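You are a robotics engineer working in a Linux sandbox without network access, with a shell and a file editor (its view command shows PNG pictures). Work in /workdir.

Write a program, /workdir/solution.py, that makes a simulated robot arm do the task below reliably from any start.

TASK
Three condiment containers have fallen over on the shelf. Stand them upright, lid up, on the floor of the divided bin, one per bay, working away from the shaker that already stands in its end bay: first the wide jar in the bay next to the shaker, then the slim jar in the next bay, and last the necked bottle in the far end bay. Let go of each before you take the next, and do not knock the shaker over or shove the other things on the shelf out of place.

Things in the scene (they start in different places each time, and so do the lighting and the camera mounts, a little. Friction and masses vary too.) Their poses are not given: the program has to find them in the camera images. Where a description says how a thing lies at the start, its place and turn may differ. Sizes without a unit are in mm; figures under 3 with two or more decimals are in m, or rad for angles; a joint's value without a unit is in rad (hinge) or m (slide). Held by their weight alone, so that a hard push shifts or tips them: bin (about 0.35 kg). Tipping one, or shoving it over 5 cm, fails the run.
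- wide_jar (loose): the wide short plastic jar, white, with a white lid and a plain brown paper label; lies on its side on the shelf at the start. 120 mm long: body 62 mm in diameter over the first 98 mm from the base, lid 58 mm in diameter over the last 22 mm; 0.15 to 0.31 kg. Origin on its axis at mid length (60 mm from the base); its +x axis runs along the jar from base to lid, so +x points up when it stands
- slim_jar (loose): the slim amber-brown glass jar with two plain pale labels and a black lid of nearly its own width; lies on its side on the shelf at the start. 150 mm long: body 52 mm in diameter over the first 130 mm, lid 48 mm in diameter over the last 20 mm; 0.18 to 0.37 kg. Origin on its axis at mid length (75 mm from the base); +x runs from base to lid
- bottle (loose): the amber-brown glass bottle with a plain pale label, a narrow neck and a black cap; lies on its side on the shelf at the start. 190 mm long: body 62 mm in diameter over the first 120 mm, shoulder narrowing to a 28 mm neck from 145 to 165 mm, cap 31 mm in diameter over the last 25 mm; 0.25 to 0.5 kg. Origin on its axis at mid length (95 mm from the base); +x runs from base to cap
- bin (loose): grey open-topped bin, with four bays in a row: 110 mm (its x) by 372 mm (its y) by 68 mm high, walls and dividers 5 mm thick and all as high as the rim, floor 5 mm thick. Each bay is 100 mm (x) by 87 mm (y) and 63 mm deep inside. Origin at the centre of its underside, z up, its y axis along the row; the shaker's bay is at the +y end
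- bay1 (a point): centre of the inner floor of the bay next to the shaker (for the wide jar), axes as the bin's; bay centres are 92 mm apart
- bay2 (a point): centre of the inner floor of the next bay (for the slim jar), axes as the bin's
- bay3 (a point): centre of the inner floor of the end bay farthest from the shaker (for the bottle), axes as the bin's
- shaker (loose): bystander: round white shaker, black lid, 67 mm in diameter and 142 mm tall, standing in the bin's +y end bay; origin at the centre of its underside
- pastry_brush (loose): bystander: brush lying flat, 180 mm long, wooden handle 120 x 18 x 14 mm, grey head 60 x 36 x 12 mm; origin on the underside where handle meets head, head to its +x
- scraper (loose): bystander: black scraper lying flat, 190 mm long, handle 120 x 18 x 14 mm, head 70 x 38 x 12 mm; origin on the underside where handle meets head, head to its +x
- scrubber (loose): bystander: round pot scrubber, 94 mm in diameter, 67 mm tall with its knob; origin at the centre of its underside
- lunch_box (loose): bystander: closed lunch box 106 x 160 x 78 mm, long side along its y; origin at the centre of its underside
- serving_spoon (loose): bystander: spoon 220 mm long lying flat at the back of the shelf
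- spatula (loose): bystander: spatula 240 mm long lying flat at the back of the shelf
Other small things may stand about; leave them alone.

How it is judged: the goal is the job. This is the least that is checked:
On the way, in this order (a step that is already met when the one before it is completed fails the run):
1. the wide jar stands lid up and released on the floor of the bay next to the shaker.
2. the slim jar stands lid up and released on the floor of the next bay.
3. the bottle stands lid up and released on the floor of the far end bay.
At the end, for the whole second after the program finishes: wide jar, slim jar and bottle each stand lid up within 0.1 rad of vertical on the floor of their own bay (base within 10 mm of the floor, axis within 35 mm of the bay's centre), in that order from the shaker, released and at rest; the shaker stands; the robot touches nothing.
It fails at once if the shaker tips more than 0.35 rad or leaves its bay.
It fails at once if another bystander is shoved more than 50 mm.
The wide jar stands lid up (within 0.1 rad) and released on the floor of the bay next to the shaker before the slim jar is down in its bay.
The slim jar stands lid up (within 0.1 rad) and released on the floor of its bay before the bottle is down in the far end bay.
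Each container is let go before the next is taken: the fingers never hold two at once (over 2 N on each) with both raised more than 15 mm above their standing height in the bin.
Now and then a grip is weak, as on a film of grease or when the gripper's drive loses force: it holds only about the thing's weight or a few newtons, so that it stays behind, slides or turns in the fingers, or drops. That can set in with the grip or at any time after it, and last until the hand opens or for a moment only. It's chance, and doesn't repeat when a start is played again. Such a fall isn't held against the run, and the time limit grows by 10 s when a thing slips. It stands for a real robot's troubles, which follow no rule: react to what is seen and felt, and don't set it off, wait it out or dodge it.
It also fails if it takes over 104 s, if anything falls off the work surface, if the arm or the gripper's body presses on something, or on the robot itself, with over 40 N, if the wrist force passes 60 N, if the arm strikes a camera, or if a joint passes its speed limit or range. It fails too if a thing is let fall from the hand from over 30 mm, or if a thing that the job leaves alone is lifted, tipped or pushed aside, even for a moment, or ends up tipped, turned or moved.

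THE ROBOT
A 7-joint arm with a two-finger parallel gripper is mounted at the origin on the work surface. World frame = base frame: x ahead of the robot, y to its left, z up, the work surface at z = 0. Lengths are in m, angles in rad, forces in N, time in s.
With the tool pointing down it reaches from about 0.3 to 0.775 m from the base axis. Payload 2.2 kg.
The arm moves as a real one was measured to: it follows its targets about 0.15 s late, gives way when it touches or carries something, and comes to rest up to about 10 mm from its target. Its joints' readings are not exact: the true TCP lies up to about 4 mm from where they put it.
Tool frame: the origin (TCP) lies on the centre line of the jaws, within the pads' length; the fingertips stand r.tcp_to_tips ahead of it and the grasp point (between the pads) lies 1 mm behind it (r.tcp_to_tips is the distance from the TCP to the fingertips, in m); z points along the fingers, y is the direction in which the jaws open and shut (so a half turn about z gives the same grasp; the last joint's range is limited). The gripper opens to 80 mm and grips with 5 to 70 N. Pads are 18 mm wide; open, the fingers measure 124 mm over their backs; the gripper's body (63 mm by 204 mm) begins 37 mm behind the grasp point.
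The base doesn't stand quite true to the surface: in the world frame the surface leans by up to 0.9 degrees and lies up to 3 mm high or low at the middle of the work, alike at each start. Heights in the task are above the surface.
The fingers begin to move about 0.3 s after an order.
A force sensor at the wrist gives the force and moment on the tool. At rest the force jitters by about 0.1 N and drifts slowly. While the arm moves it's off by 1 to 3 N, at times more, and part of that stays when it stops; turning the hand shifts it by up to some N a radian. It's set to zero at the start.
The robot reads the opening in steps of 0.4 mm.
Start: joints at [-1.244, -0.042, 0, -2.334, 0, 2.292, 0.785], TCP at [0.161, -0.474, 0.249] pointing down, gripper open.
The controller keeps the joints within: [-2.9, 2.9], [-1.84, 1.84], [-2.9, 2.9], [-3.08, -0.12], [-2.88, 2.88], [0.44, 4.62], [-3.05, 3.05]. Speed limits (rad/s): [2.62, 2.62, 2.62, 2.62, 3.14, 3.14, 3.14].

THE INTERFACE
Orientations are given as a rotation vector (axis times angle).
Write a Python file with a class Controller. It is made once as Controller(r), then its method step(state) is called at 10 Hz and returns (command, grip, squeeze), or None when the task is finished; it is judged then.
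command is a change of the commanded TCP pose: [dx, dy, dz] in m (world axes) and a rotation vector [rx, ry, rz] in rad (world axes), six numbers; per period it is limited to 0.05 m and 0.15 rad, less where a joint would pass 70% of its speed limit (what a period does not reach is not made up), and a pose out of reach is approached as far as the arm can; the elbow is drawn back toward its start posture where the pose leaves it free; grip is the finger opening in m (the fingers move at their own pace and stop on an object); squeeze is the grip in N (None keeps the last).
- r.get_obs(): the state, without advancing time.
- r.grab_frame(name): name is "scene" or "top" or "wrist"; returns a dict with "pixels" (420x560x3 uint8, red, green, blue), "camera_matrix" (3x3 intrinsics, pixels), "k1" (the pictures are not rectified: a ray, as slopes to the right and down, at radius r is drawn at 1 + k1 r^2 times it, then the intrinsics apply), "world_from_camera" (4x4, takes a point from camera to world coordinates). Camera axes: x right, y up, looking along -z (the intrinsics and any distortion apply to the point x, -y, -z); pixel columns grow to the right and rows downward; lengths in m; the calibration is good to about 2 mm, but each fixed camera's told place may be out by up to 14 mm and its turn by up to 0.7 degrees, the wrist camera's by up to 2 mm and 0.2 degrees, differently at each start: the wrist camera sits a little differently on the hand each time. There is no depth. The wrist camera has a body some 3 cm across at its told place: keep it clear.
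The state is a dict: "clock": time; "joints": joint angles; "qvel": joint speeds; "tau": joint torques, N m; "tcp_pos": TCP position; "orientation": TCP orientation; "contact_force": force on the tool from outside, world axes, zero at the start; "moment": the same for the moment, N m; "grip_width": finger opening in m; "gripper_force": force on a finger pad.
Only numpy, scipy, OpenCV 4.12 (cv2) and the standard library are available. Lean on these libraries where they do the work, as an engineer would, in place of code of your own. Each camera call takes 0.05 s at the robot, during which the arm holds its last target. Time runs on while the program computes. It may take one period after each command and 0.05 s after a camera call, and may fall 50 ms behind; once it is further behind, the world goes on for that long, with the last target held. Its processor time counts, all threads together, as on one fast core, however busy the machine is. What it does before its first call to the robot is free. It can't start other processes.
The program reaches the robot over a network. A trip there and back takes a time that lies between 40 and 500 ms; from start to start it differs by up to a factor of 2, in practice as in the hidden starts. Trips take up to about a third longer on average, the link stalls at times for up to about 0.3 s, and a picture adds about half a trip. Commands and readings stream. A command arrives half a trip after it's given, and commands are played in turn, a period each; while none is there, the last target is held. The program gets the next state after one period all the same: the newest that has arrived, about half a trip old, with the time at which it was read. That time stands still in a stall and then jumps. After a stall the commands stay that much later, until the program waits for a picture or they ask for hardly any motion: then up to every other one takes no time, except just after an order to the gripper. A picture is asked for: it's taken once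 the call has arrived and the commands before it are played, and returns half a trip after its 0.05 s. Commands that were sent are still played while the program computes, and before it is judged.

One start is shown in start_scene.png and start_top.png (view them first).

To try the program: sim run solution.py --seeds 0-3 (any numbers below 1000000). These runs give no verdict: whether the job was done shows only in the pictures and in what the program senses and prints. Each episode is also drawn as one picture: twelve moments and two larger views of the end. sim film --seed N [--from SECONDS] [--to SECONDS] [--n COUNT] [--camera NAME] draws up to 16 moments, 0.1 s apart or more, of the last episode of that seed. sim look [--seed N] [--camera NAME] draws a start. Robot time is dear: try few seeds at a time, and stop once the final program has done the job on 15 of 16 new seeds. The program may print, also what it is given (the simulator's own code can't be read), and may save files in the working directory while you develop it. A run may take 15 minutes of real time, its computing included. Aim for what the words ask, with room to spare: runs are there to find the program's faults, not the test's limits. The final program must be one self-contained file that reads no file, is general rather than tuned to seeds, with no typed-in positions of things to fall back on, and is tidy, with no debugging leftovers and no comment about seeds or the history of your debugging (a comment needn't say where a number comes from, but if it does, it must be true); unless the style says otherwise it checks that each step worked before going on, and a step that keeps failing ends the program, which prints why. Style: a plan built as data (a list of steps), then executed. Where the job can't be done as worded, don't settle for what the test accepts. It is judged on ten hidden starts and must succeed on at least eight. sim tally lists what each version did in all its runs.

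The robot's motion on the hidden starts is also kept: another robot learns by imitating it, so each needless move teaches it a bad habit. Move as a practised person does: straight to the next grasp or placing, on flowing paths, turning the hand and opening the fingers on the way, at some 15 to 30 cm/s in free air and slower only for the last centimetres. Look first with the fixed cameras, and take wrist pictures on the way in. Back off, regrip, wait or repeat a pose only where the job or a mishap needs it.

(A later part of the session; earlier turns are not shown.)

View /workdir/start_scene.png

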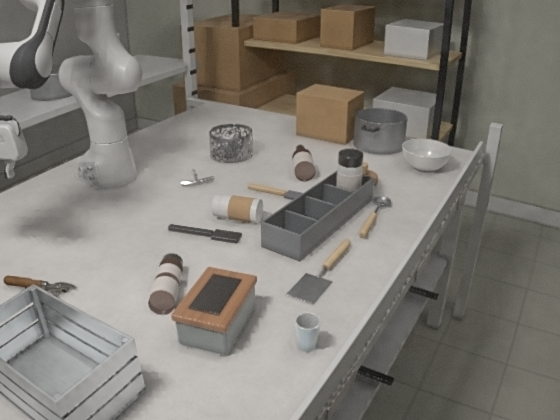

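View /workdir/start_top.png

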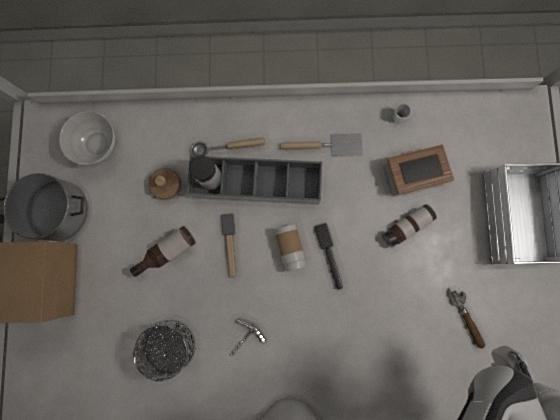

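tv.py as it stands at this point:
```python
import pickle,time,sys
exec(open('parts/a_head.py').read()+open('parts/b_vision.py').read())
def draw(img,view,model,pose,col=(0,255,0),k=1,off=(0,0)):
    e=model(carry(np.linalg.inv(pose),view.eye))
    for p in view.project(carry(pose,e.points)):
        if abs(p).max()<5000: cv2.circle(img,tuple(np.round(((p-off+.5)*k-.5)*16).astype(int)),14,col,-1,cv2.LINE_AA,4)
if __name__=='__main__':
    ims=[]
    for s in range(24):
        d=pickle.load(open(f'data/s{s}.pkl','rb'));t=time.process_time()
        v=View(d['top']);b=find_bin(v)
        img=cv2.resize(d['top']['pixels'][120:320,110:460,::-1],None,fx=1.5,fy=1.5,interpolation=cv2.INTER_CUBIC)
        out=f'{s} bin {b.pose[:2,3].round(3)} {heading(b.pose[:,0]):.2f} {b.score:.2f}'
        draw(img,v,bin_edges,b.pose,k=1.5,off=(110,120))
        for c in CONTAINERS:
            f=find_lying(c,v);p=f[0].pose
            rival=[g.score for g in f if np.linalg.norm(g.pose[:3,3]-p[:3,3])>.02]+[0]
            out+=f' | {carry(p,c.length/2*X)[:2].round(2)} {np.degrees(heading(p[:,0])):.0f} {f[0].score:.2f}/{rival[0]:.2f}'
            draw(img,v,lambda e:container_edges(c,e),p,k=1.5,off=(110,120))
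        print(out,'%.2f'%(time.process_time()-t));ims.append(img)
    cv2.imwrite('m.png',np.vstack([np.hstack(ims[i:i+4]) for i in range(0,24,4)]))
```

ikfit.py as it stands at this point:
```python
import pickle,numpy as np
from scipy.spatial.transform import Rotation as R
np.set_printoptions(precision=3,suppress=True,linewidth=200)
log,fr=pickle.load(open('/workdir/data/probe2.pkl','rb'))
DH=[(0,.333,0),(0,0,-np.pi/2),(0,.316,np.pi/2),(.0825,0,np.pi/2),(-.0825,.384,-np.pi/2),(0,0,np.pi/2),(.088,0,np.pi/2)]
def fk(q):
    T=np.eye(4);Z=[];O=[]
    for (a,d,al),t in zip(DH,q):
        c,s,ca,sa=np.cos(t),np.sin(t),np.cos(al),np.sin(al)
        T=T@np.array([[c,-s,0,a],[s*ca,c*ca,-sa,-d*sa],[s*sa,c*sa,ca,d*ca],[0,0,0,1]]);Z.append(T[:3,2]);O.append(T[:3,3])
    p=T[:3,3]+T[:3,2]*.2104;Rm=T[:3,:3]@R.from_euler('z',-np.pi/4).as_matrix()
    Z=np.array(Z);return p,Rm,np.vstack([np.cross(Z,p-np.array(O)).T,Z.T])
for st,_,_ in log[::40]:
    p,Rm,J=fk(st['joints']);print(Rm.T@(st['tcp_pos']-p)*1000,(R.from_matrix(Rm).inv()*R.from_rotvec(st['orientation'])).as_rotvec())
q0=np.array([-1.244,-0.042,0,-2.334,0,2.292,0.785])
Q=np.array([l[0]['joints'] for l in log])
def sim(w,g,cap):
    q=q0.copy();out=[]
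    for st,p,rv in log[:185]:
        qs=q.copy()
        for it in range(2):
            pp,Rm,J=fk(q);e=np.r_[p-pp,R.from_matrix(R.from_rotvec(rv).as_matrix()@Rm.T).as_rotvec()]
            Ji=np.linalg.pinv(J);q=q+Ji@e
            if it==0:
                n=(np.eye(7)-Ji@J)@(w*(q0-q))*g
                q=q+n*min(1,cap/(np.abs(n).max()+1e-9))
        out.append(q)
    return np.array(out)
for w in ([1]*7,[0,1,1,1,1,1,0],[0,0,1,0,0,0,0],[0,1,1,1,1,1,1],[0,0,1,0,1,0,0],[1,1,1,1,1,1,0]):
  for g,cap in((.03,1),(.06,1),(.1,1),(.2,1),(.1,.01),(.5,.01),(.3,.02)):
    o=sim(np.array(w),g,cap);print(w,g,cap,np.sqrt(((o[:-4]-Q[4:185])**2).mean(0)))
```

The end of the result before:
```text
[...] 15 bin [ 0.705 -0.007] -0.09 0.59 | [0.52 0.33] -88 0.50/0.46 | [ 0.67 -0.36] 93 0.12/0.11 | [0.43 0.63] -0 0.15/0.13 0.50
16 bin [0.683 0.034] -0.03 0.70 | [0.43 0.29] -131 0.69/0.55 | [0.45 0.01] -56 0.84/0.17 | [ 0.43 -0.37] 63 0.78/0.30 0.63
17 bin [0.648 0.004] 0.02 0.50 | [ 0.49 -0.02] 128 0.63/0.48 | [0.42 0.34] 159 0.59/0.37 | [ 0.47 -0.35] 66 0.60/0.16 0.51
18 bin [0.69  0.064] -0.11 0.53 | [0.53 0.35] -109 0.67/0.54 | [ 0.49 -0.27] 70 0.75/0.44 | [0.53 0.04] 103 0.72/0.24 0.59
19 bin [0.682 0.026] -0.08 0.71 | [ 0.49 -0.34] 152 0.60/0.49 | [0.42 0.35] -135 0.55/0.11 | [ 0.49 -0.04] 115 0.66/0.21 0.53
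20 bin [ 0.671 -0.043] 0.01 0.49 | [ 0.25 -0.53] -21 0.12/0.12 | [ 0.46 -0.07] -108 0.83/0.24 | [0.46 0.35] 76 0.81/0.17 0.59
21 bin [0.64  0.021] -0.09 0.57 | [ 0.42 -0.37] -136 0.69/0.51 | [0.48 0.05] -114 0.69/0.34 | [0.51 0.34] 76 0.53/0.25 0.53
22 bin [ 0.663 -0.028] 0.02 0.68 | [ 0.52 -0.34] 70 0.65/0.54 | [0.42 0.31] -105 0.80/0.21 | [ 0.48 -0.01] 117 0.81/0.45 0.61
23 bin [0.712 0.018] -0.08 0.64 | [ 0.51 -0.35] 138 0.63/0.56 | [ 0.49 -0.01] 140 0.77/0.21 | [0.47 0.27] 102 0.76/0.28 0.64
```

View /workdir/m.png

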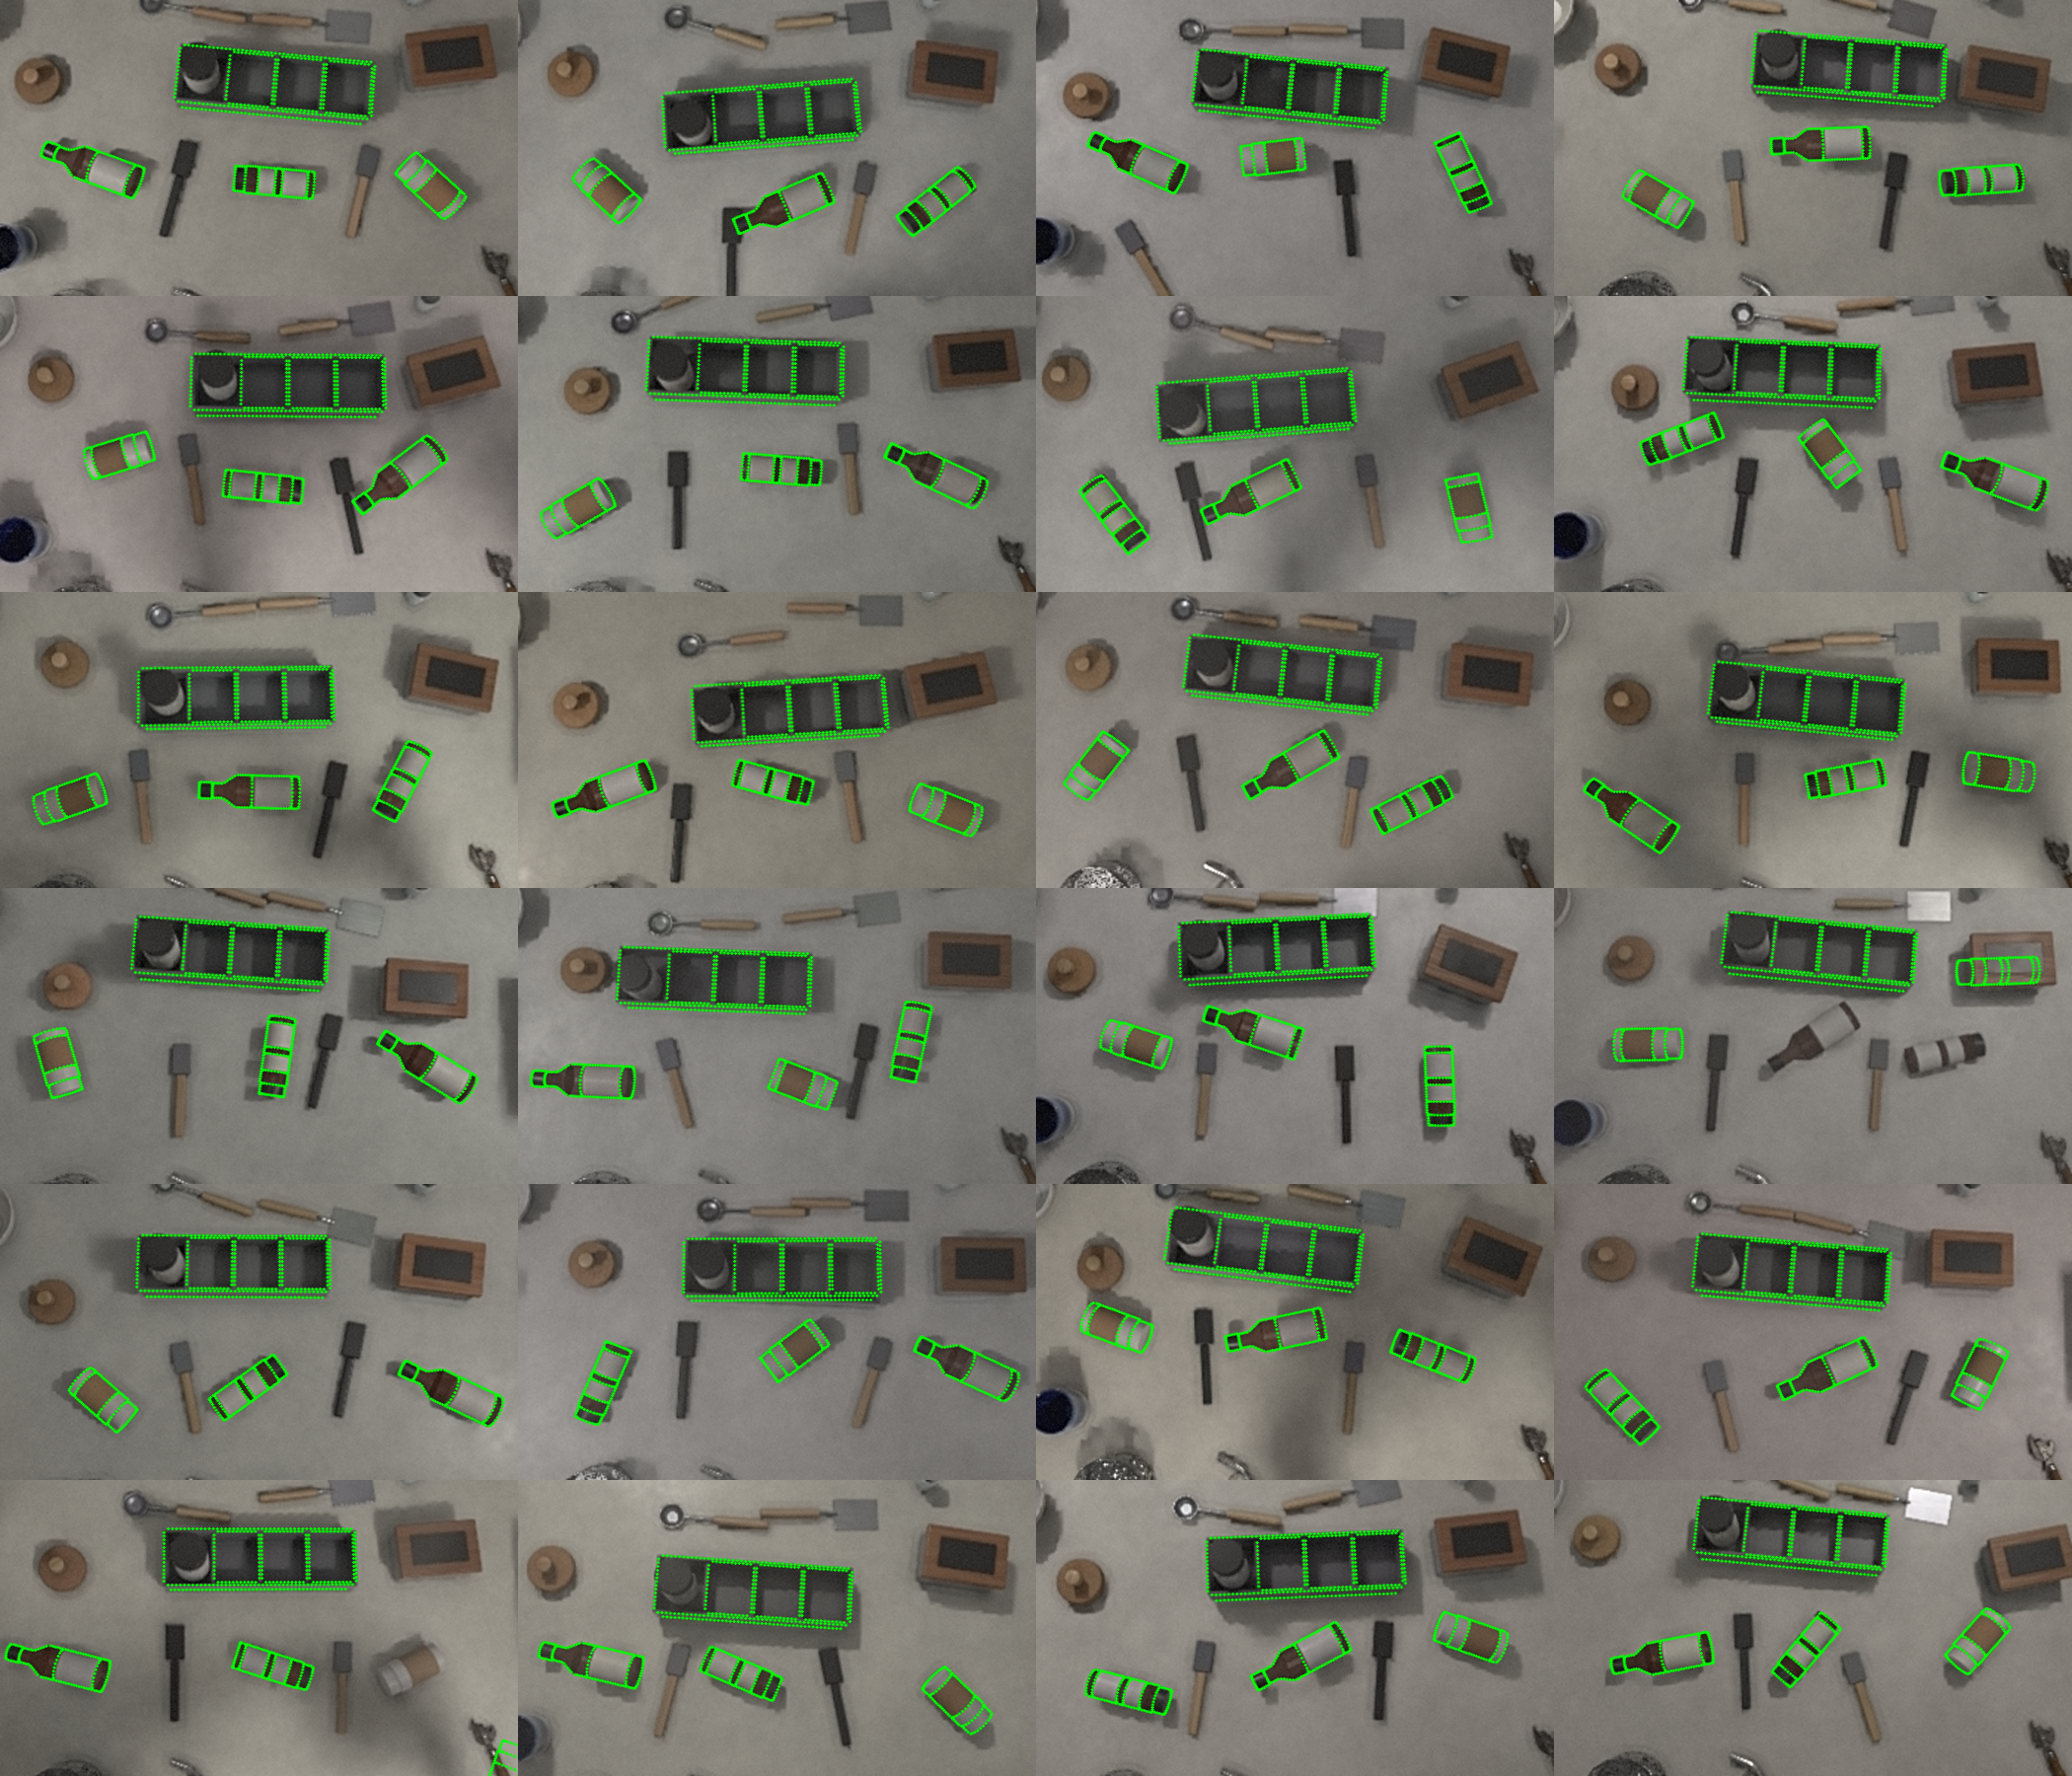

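```bash
cd /workdir; cat > tv2.py <<'E'
exec(open('tv.py').read().split("if __name__")[0])
np.set_printoptions(precision=2,suppress=True,linewidth=200)
rows=[]
for s in (15,20,17,21):
    d=pickle.load(open(f'data/s{s}.pkl','rb'));v=View(d['top']);L=v.looks[90:340,90:490]
    rows.append(np.hstack([d['top']['pixels'][90:340,90:490,::-1]]+[cv2.applyColorMap(np.clip(x,0,255).astype(np.uint8),cv2.COLORMAP_TURBO) for x in (L[...,0]*600+80,L[...,1]*600+80,L[...,2]*200)]))
cv2.imwrite('m.png',np.vstack(rows))
log,fr=pickle.load(open('/workdir/data/probe2.pkl','rb'))
top=View(fr[0]);V=[View(f) for f in fr[1:]]
P={c:find_lying(c,top)[0].pose for c in CONTAINERS};B=find_bin(top).pose
ims=[f['pixels'][...,::-1].copy() for f in fr[1:]]
np.set_printoptions(precision=4)
print('bin top',B[:3,3],heading(B[:,0]))
for i in (0,1,2,4,5,8):
    f=fit_edges(bin_edges,B,[V[i]],(.015,.015,.005,.01,.01,.02),.025);print('bin',i,f.pose[:3,3],heading(f.pose[:,0]),f.pose[2,:2],f.score,f.seen);draw(ims[i],V[i],bin_edges,f.pose)
for c,idx in zip(CONTAINERS,((2,3),(0,1,4,5,8),(6,7))):
    print(c.name,P[c][:3,3],P[c][:3,0])
    for i in idx:
        t=time.process_time()
        f=fit_container(c,P[c],[V[i]],(.015,.015,.005,.01,.01,.05),.025);print(i,f.pose[:3,3],f.pose[:3,0],f.score,f.seen,judge(c,f,[V[i]]).score,time.process_time()-t);draw(ims[i],V[i],lambda e:container_edges(c,e),f.pose)
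cv2.imwrite('m2.png',np.vstack([np.hstack(ims[i:i+3]) for i in range(0,9,3)]))
E
OMP_NUM_THREADS=1 python3 tv2.py
```

View /workdir/m.png

View /workdir/m2.png

```text
bin top [ 0.6774 -0.056  -0.0004] -0.10734356560003148
bin 0 [ 0.6732 -0.0551 -0.0077] -0.09827285502852745 [-0.0168 -0.0064] 0.6477519122756475 197
bin 1 [ 0.6732 -0.0547 -0.0078] -0.09656866631689667 [-0.0173 -0.0026] 0.6626681644662329 202
bin 2 [ 0.6715 -0.0565  0.0026] -0.10030147801599062 [-0.0015 -0.0068] 0.9726629459460046 49
bin 4 [ 0.6702 -0.0544  0.0018] -0.09807114038695681 [-0.0095 -0.0012] 0.8492670798359281 43
bin 5 [ 0.6719 -0.0444  0.0046] -0.10140436648668215 [-0.0003 -0.0089] 0.6596793061869198 99
bin 8 [ 0.6722 -0.0562  0.0035] -0.0958301550332137 [-0.0041 -0.0034] 0.7279080238311756 233
wide jar [ 0.4383 -0.3929  0.0309] [0.6966 0.7174 0.0001]
2 [ 0.4341 -0.3944  0.0365] [ 0.6861  0.7274 -0.0115] 0.7674049068227048 107 0.7674049068227048 0.03489609199999988
3 [ 0.4326 -0.3947  0.0354] [ 0.6816  0.7316 -0.0084] 0.7221672430104638 101 0.7221672430104638 0.024930301000000155
slim jar [ 0.4828 -0.1262  0.0258] [0.1041 0.9946 0.    ]
0 [ 0.4753 -0.1272  0.0288] [ 0.0881  0.9961 -0.006 ] 0.7231215882394113 141 0.7230163346074332 0.021485920000000158
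1 [ 0.4753 -0.127   0.0288] [ 0.0882  0.9961 -0.0054] 0.7262284112026993 141 0.7235200560600982 0.021962605999999996
4 [ 0.475  -0.1313  0.029 ] [ 0.0867  0.9962 -0.004 ] 0.7049169769983277 137 0.6983175987208949 0.022801108999999986
5 [ 0.4765 -0.1315  0.0298] [ 0.0933  0.9956 -0.0011] 0.6825752964753786 123 0.6312596151865233 0.02399358000000018
8 [ 0.4788 -0.1291  0.0256] [0.0933 0.9956 0.0001] 0.6928415865027031 119 0.6464886157120975 0.02607455599999997
bottle [0.4915 0.2086 0.0307] [ 0.3515  0.9362 -0.0001]
6 [0.482  0.2037 0.0361] [ 0.3469  0.9379 -0.0031] 0.667947471307619 96 0.5841457272896888 0.026075947999999904
7 [0.484  0.2045 0.0348] [ 0.3457  0.9383 -0.0051] 0.7242224686010483 131 0.7009519898533554 0.02507241299999996
```

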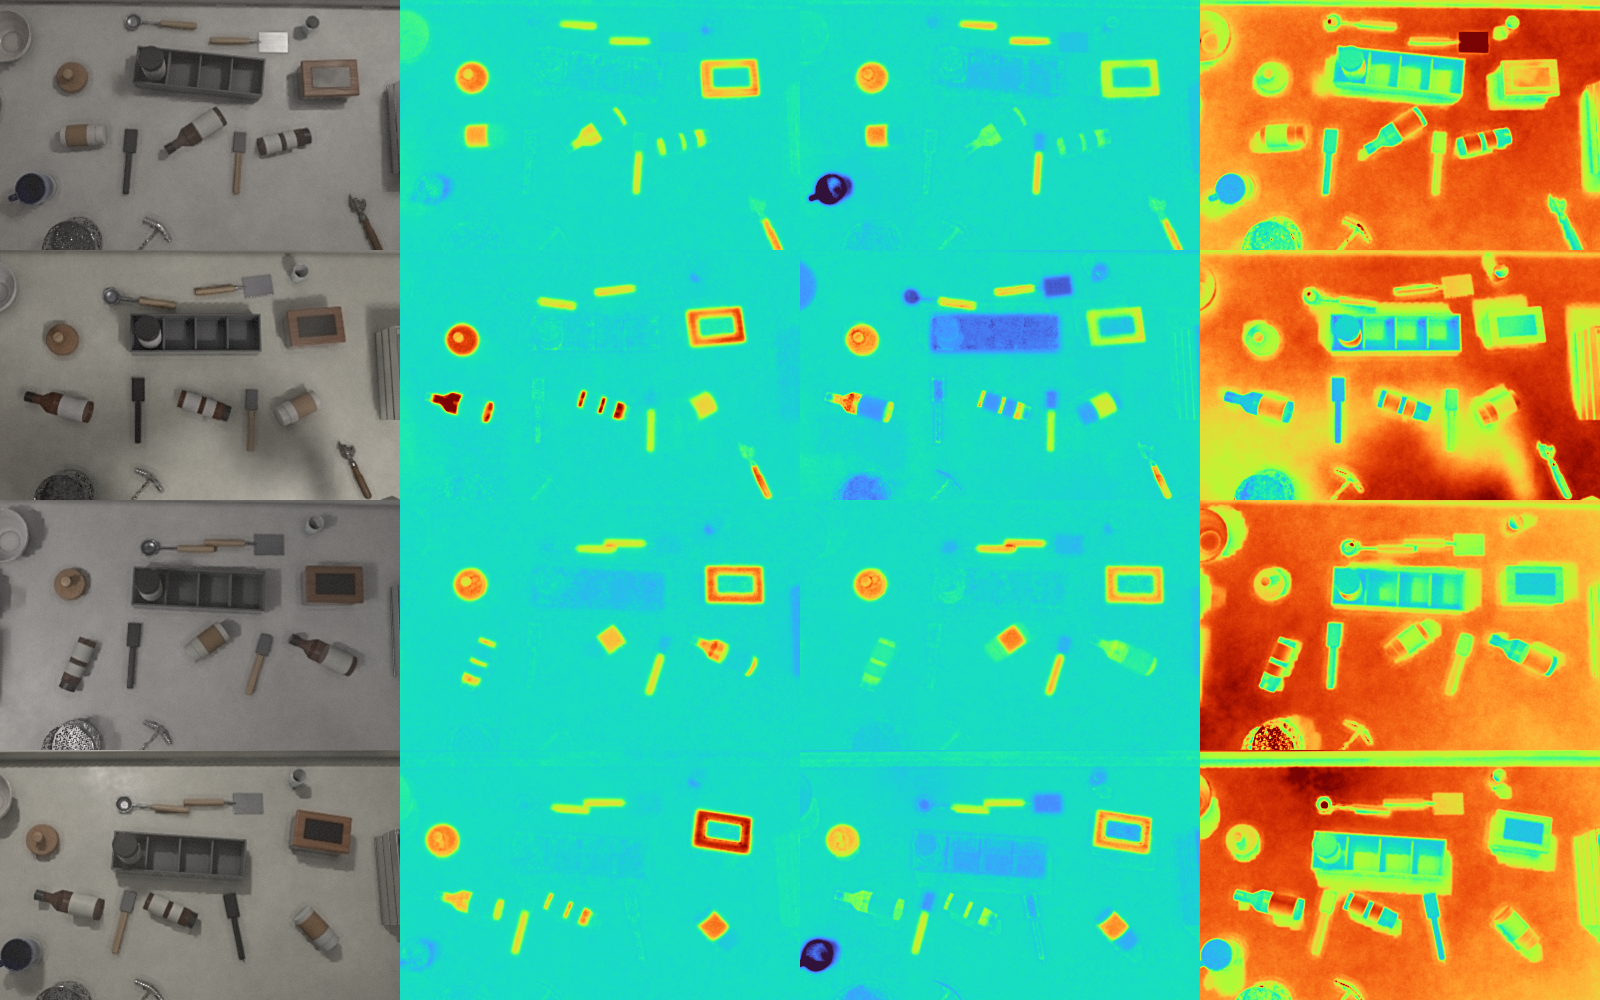

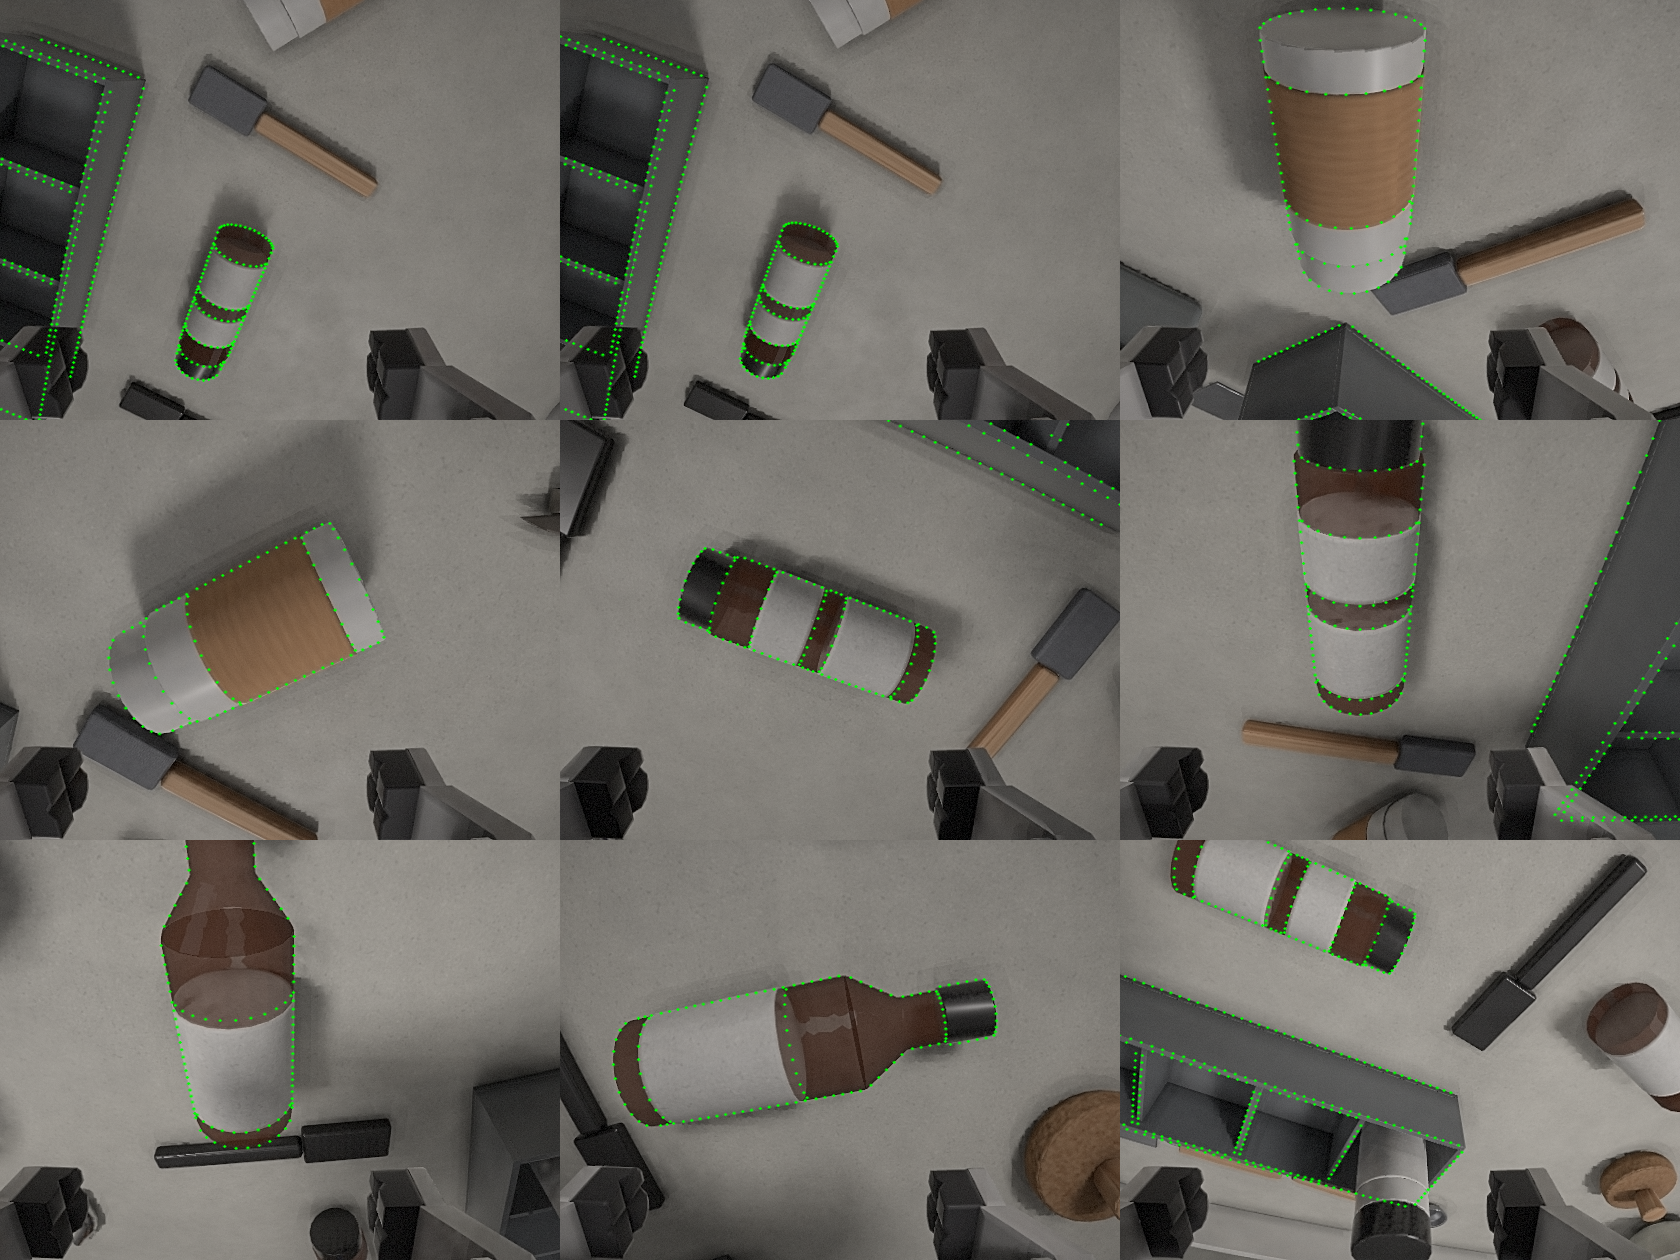

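```bash
cd /workdir; cat > tv3.py <<'E'
exec(open('tv.py').read().split("if __name__")[0])
np.set_printoptions(precision=2,suppress=True,linewidth=200)
log,fr=pickle.load(open('/workdir/data/probe2.pkl','rb'))
top=View(fr[0]);V=[View(f) for f in fr[1:]]
P={c:find_lying(c,top)[0].pose for c in CONTAINERS};B=find_bin(top).pose
for c,idx in zip(CONTAINERS,((2,3),(0,4,5,8),(6,7))):
    for i in idx:
        f=fit_container(c,P[c],[V[i]],(.015,.015,.005,.01,.01,.05),.025)
        e=container_edges(c,carry(np.linalg.inv(f.pose),V[i].eye))
        pts,sl,off,st=find_edges(V[i],e,f.pose,9,nothing_hidden)
        loc=carry(np.linalg.inv(f.pose),pts);sl=sl@f.pose[:3,:3]
        out=f'{c.name} {i} z={f.pose[2,3]*1000:.1f} rings: '
        for s in [0]+[b[1] for b in c.bands]:
            m=(abs(loc[:,0]-s)<1e-5)&(abs(sl[:,0])>.3*np.linalg.norm(sl,axis=1))&(st>.3)
            if m.any(): out+=f'{s*1000:.0f}:{np.median(off[m]/sl[m,0])*1000:+.1f} '
        out+=' radii: '
        for b in c.bands:
            m=(loc[:,0]>b[0]+1e-4)&(loc[:,0]<b[1]-1e-4)&(st>.3)
            if m.any(): out+=f'{b[4]}:{np.mean(off[m]/np.linalg.norm(sl[m],axis=1))*1000:+.2f} '
        print(out)
cv2.imwrite('m.png',np.hstack([cv2.resize(fr[1]['pixels'][20:330,0:200,::-1],None,fx=4,fy=4,interpolation=cv2.INTER_CUBIC),cv2.resize(fr[9]['pixels'][110:420,120:360,::-1],None,fx=4,fy=4,interpolation=cv2.INTER_CUBIC)]).astype(np.float32).__mul__(1.7).clip(0,255).astype(np.uint8))
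E
OMP_NUM_THREADS=1 python3 tv3.py
```

View /workdir/m.png

```text
wide jar 2 z=36.5 rings: 0:-0.0 14:+0.0 74:+0.6 98:+2.1 120:-0.4  radii: pale:+0.01 tan:+0.13 pale:-0.38 pale:+0.14 
wide jar 3 z=35.4 rings: 0:-0.4 14:+0.2 74:+0.6 98:-0.8 120:-0.3  radii: pale:-0.13 tan:+0.30 pale:-0.13 pale:-0.16 
slim jar 0 z=28.8 rings: 0:-0.5 12:+1.8 60:-0.0 73:+1.6 105:+1.2 130:-1.8 150:-0.8  radii: amber:-0.22 pale:-0.36 amber:+2.11 pale:-0.38 amber:+0.69 black:-0.68 
slim jar 4 z=29.0 rings: 0:-0.1 12:+2.1 60:-0.3 73:+1.4 105:+0.2 130:-0.0 150:-0.2  radii: amber:-0.11 pale:+0.52 amber:-0.21 pale:+0.60 amber:-0.08 black:-0.86 
slim jar 5 z=29.8 rings: 0:-0.4 12:+0.8 60:-0.4 73:+0.6 105:-0.2 130:+0.2  radii: amber:+0.13 pale:-0.86 amber:-0.32 pale:+0.52 amber:-0.10 black:-0.97 
slim jar 8 z=25.6 rings: 0:-2.2 12:+0.5 60:-1.2 73:+0.7 105:-0.1 130:+0.0 150:+0.0  radii: amber:+0.77 pale:-0.38 amber:+0.16 pale:+0.50 amber:+0.11 black:-0.42 
bottle 6 z=36.1 rings: 0:-0.7 14:-0.0 90:-4.3  radii: amber:+0.14 pale:+0.40 amber:-0.12 amber:+0.01 amber:-0.08 
bottle 7 z=34.8 rings: 0:+0.1 14:-0.1 90:-2.4 165:+0.5 190:-0.1  radii: amber:-0.13 pale:+0.31 amber:-0.27 amber:-0.03 amber:-0.06 black:-0.85
```

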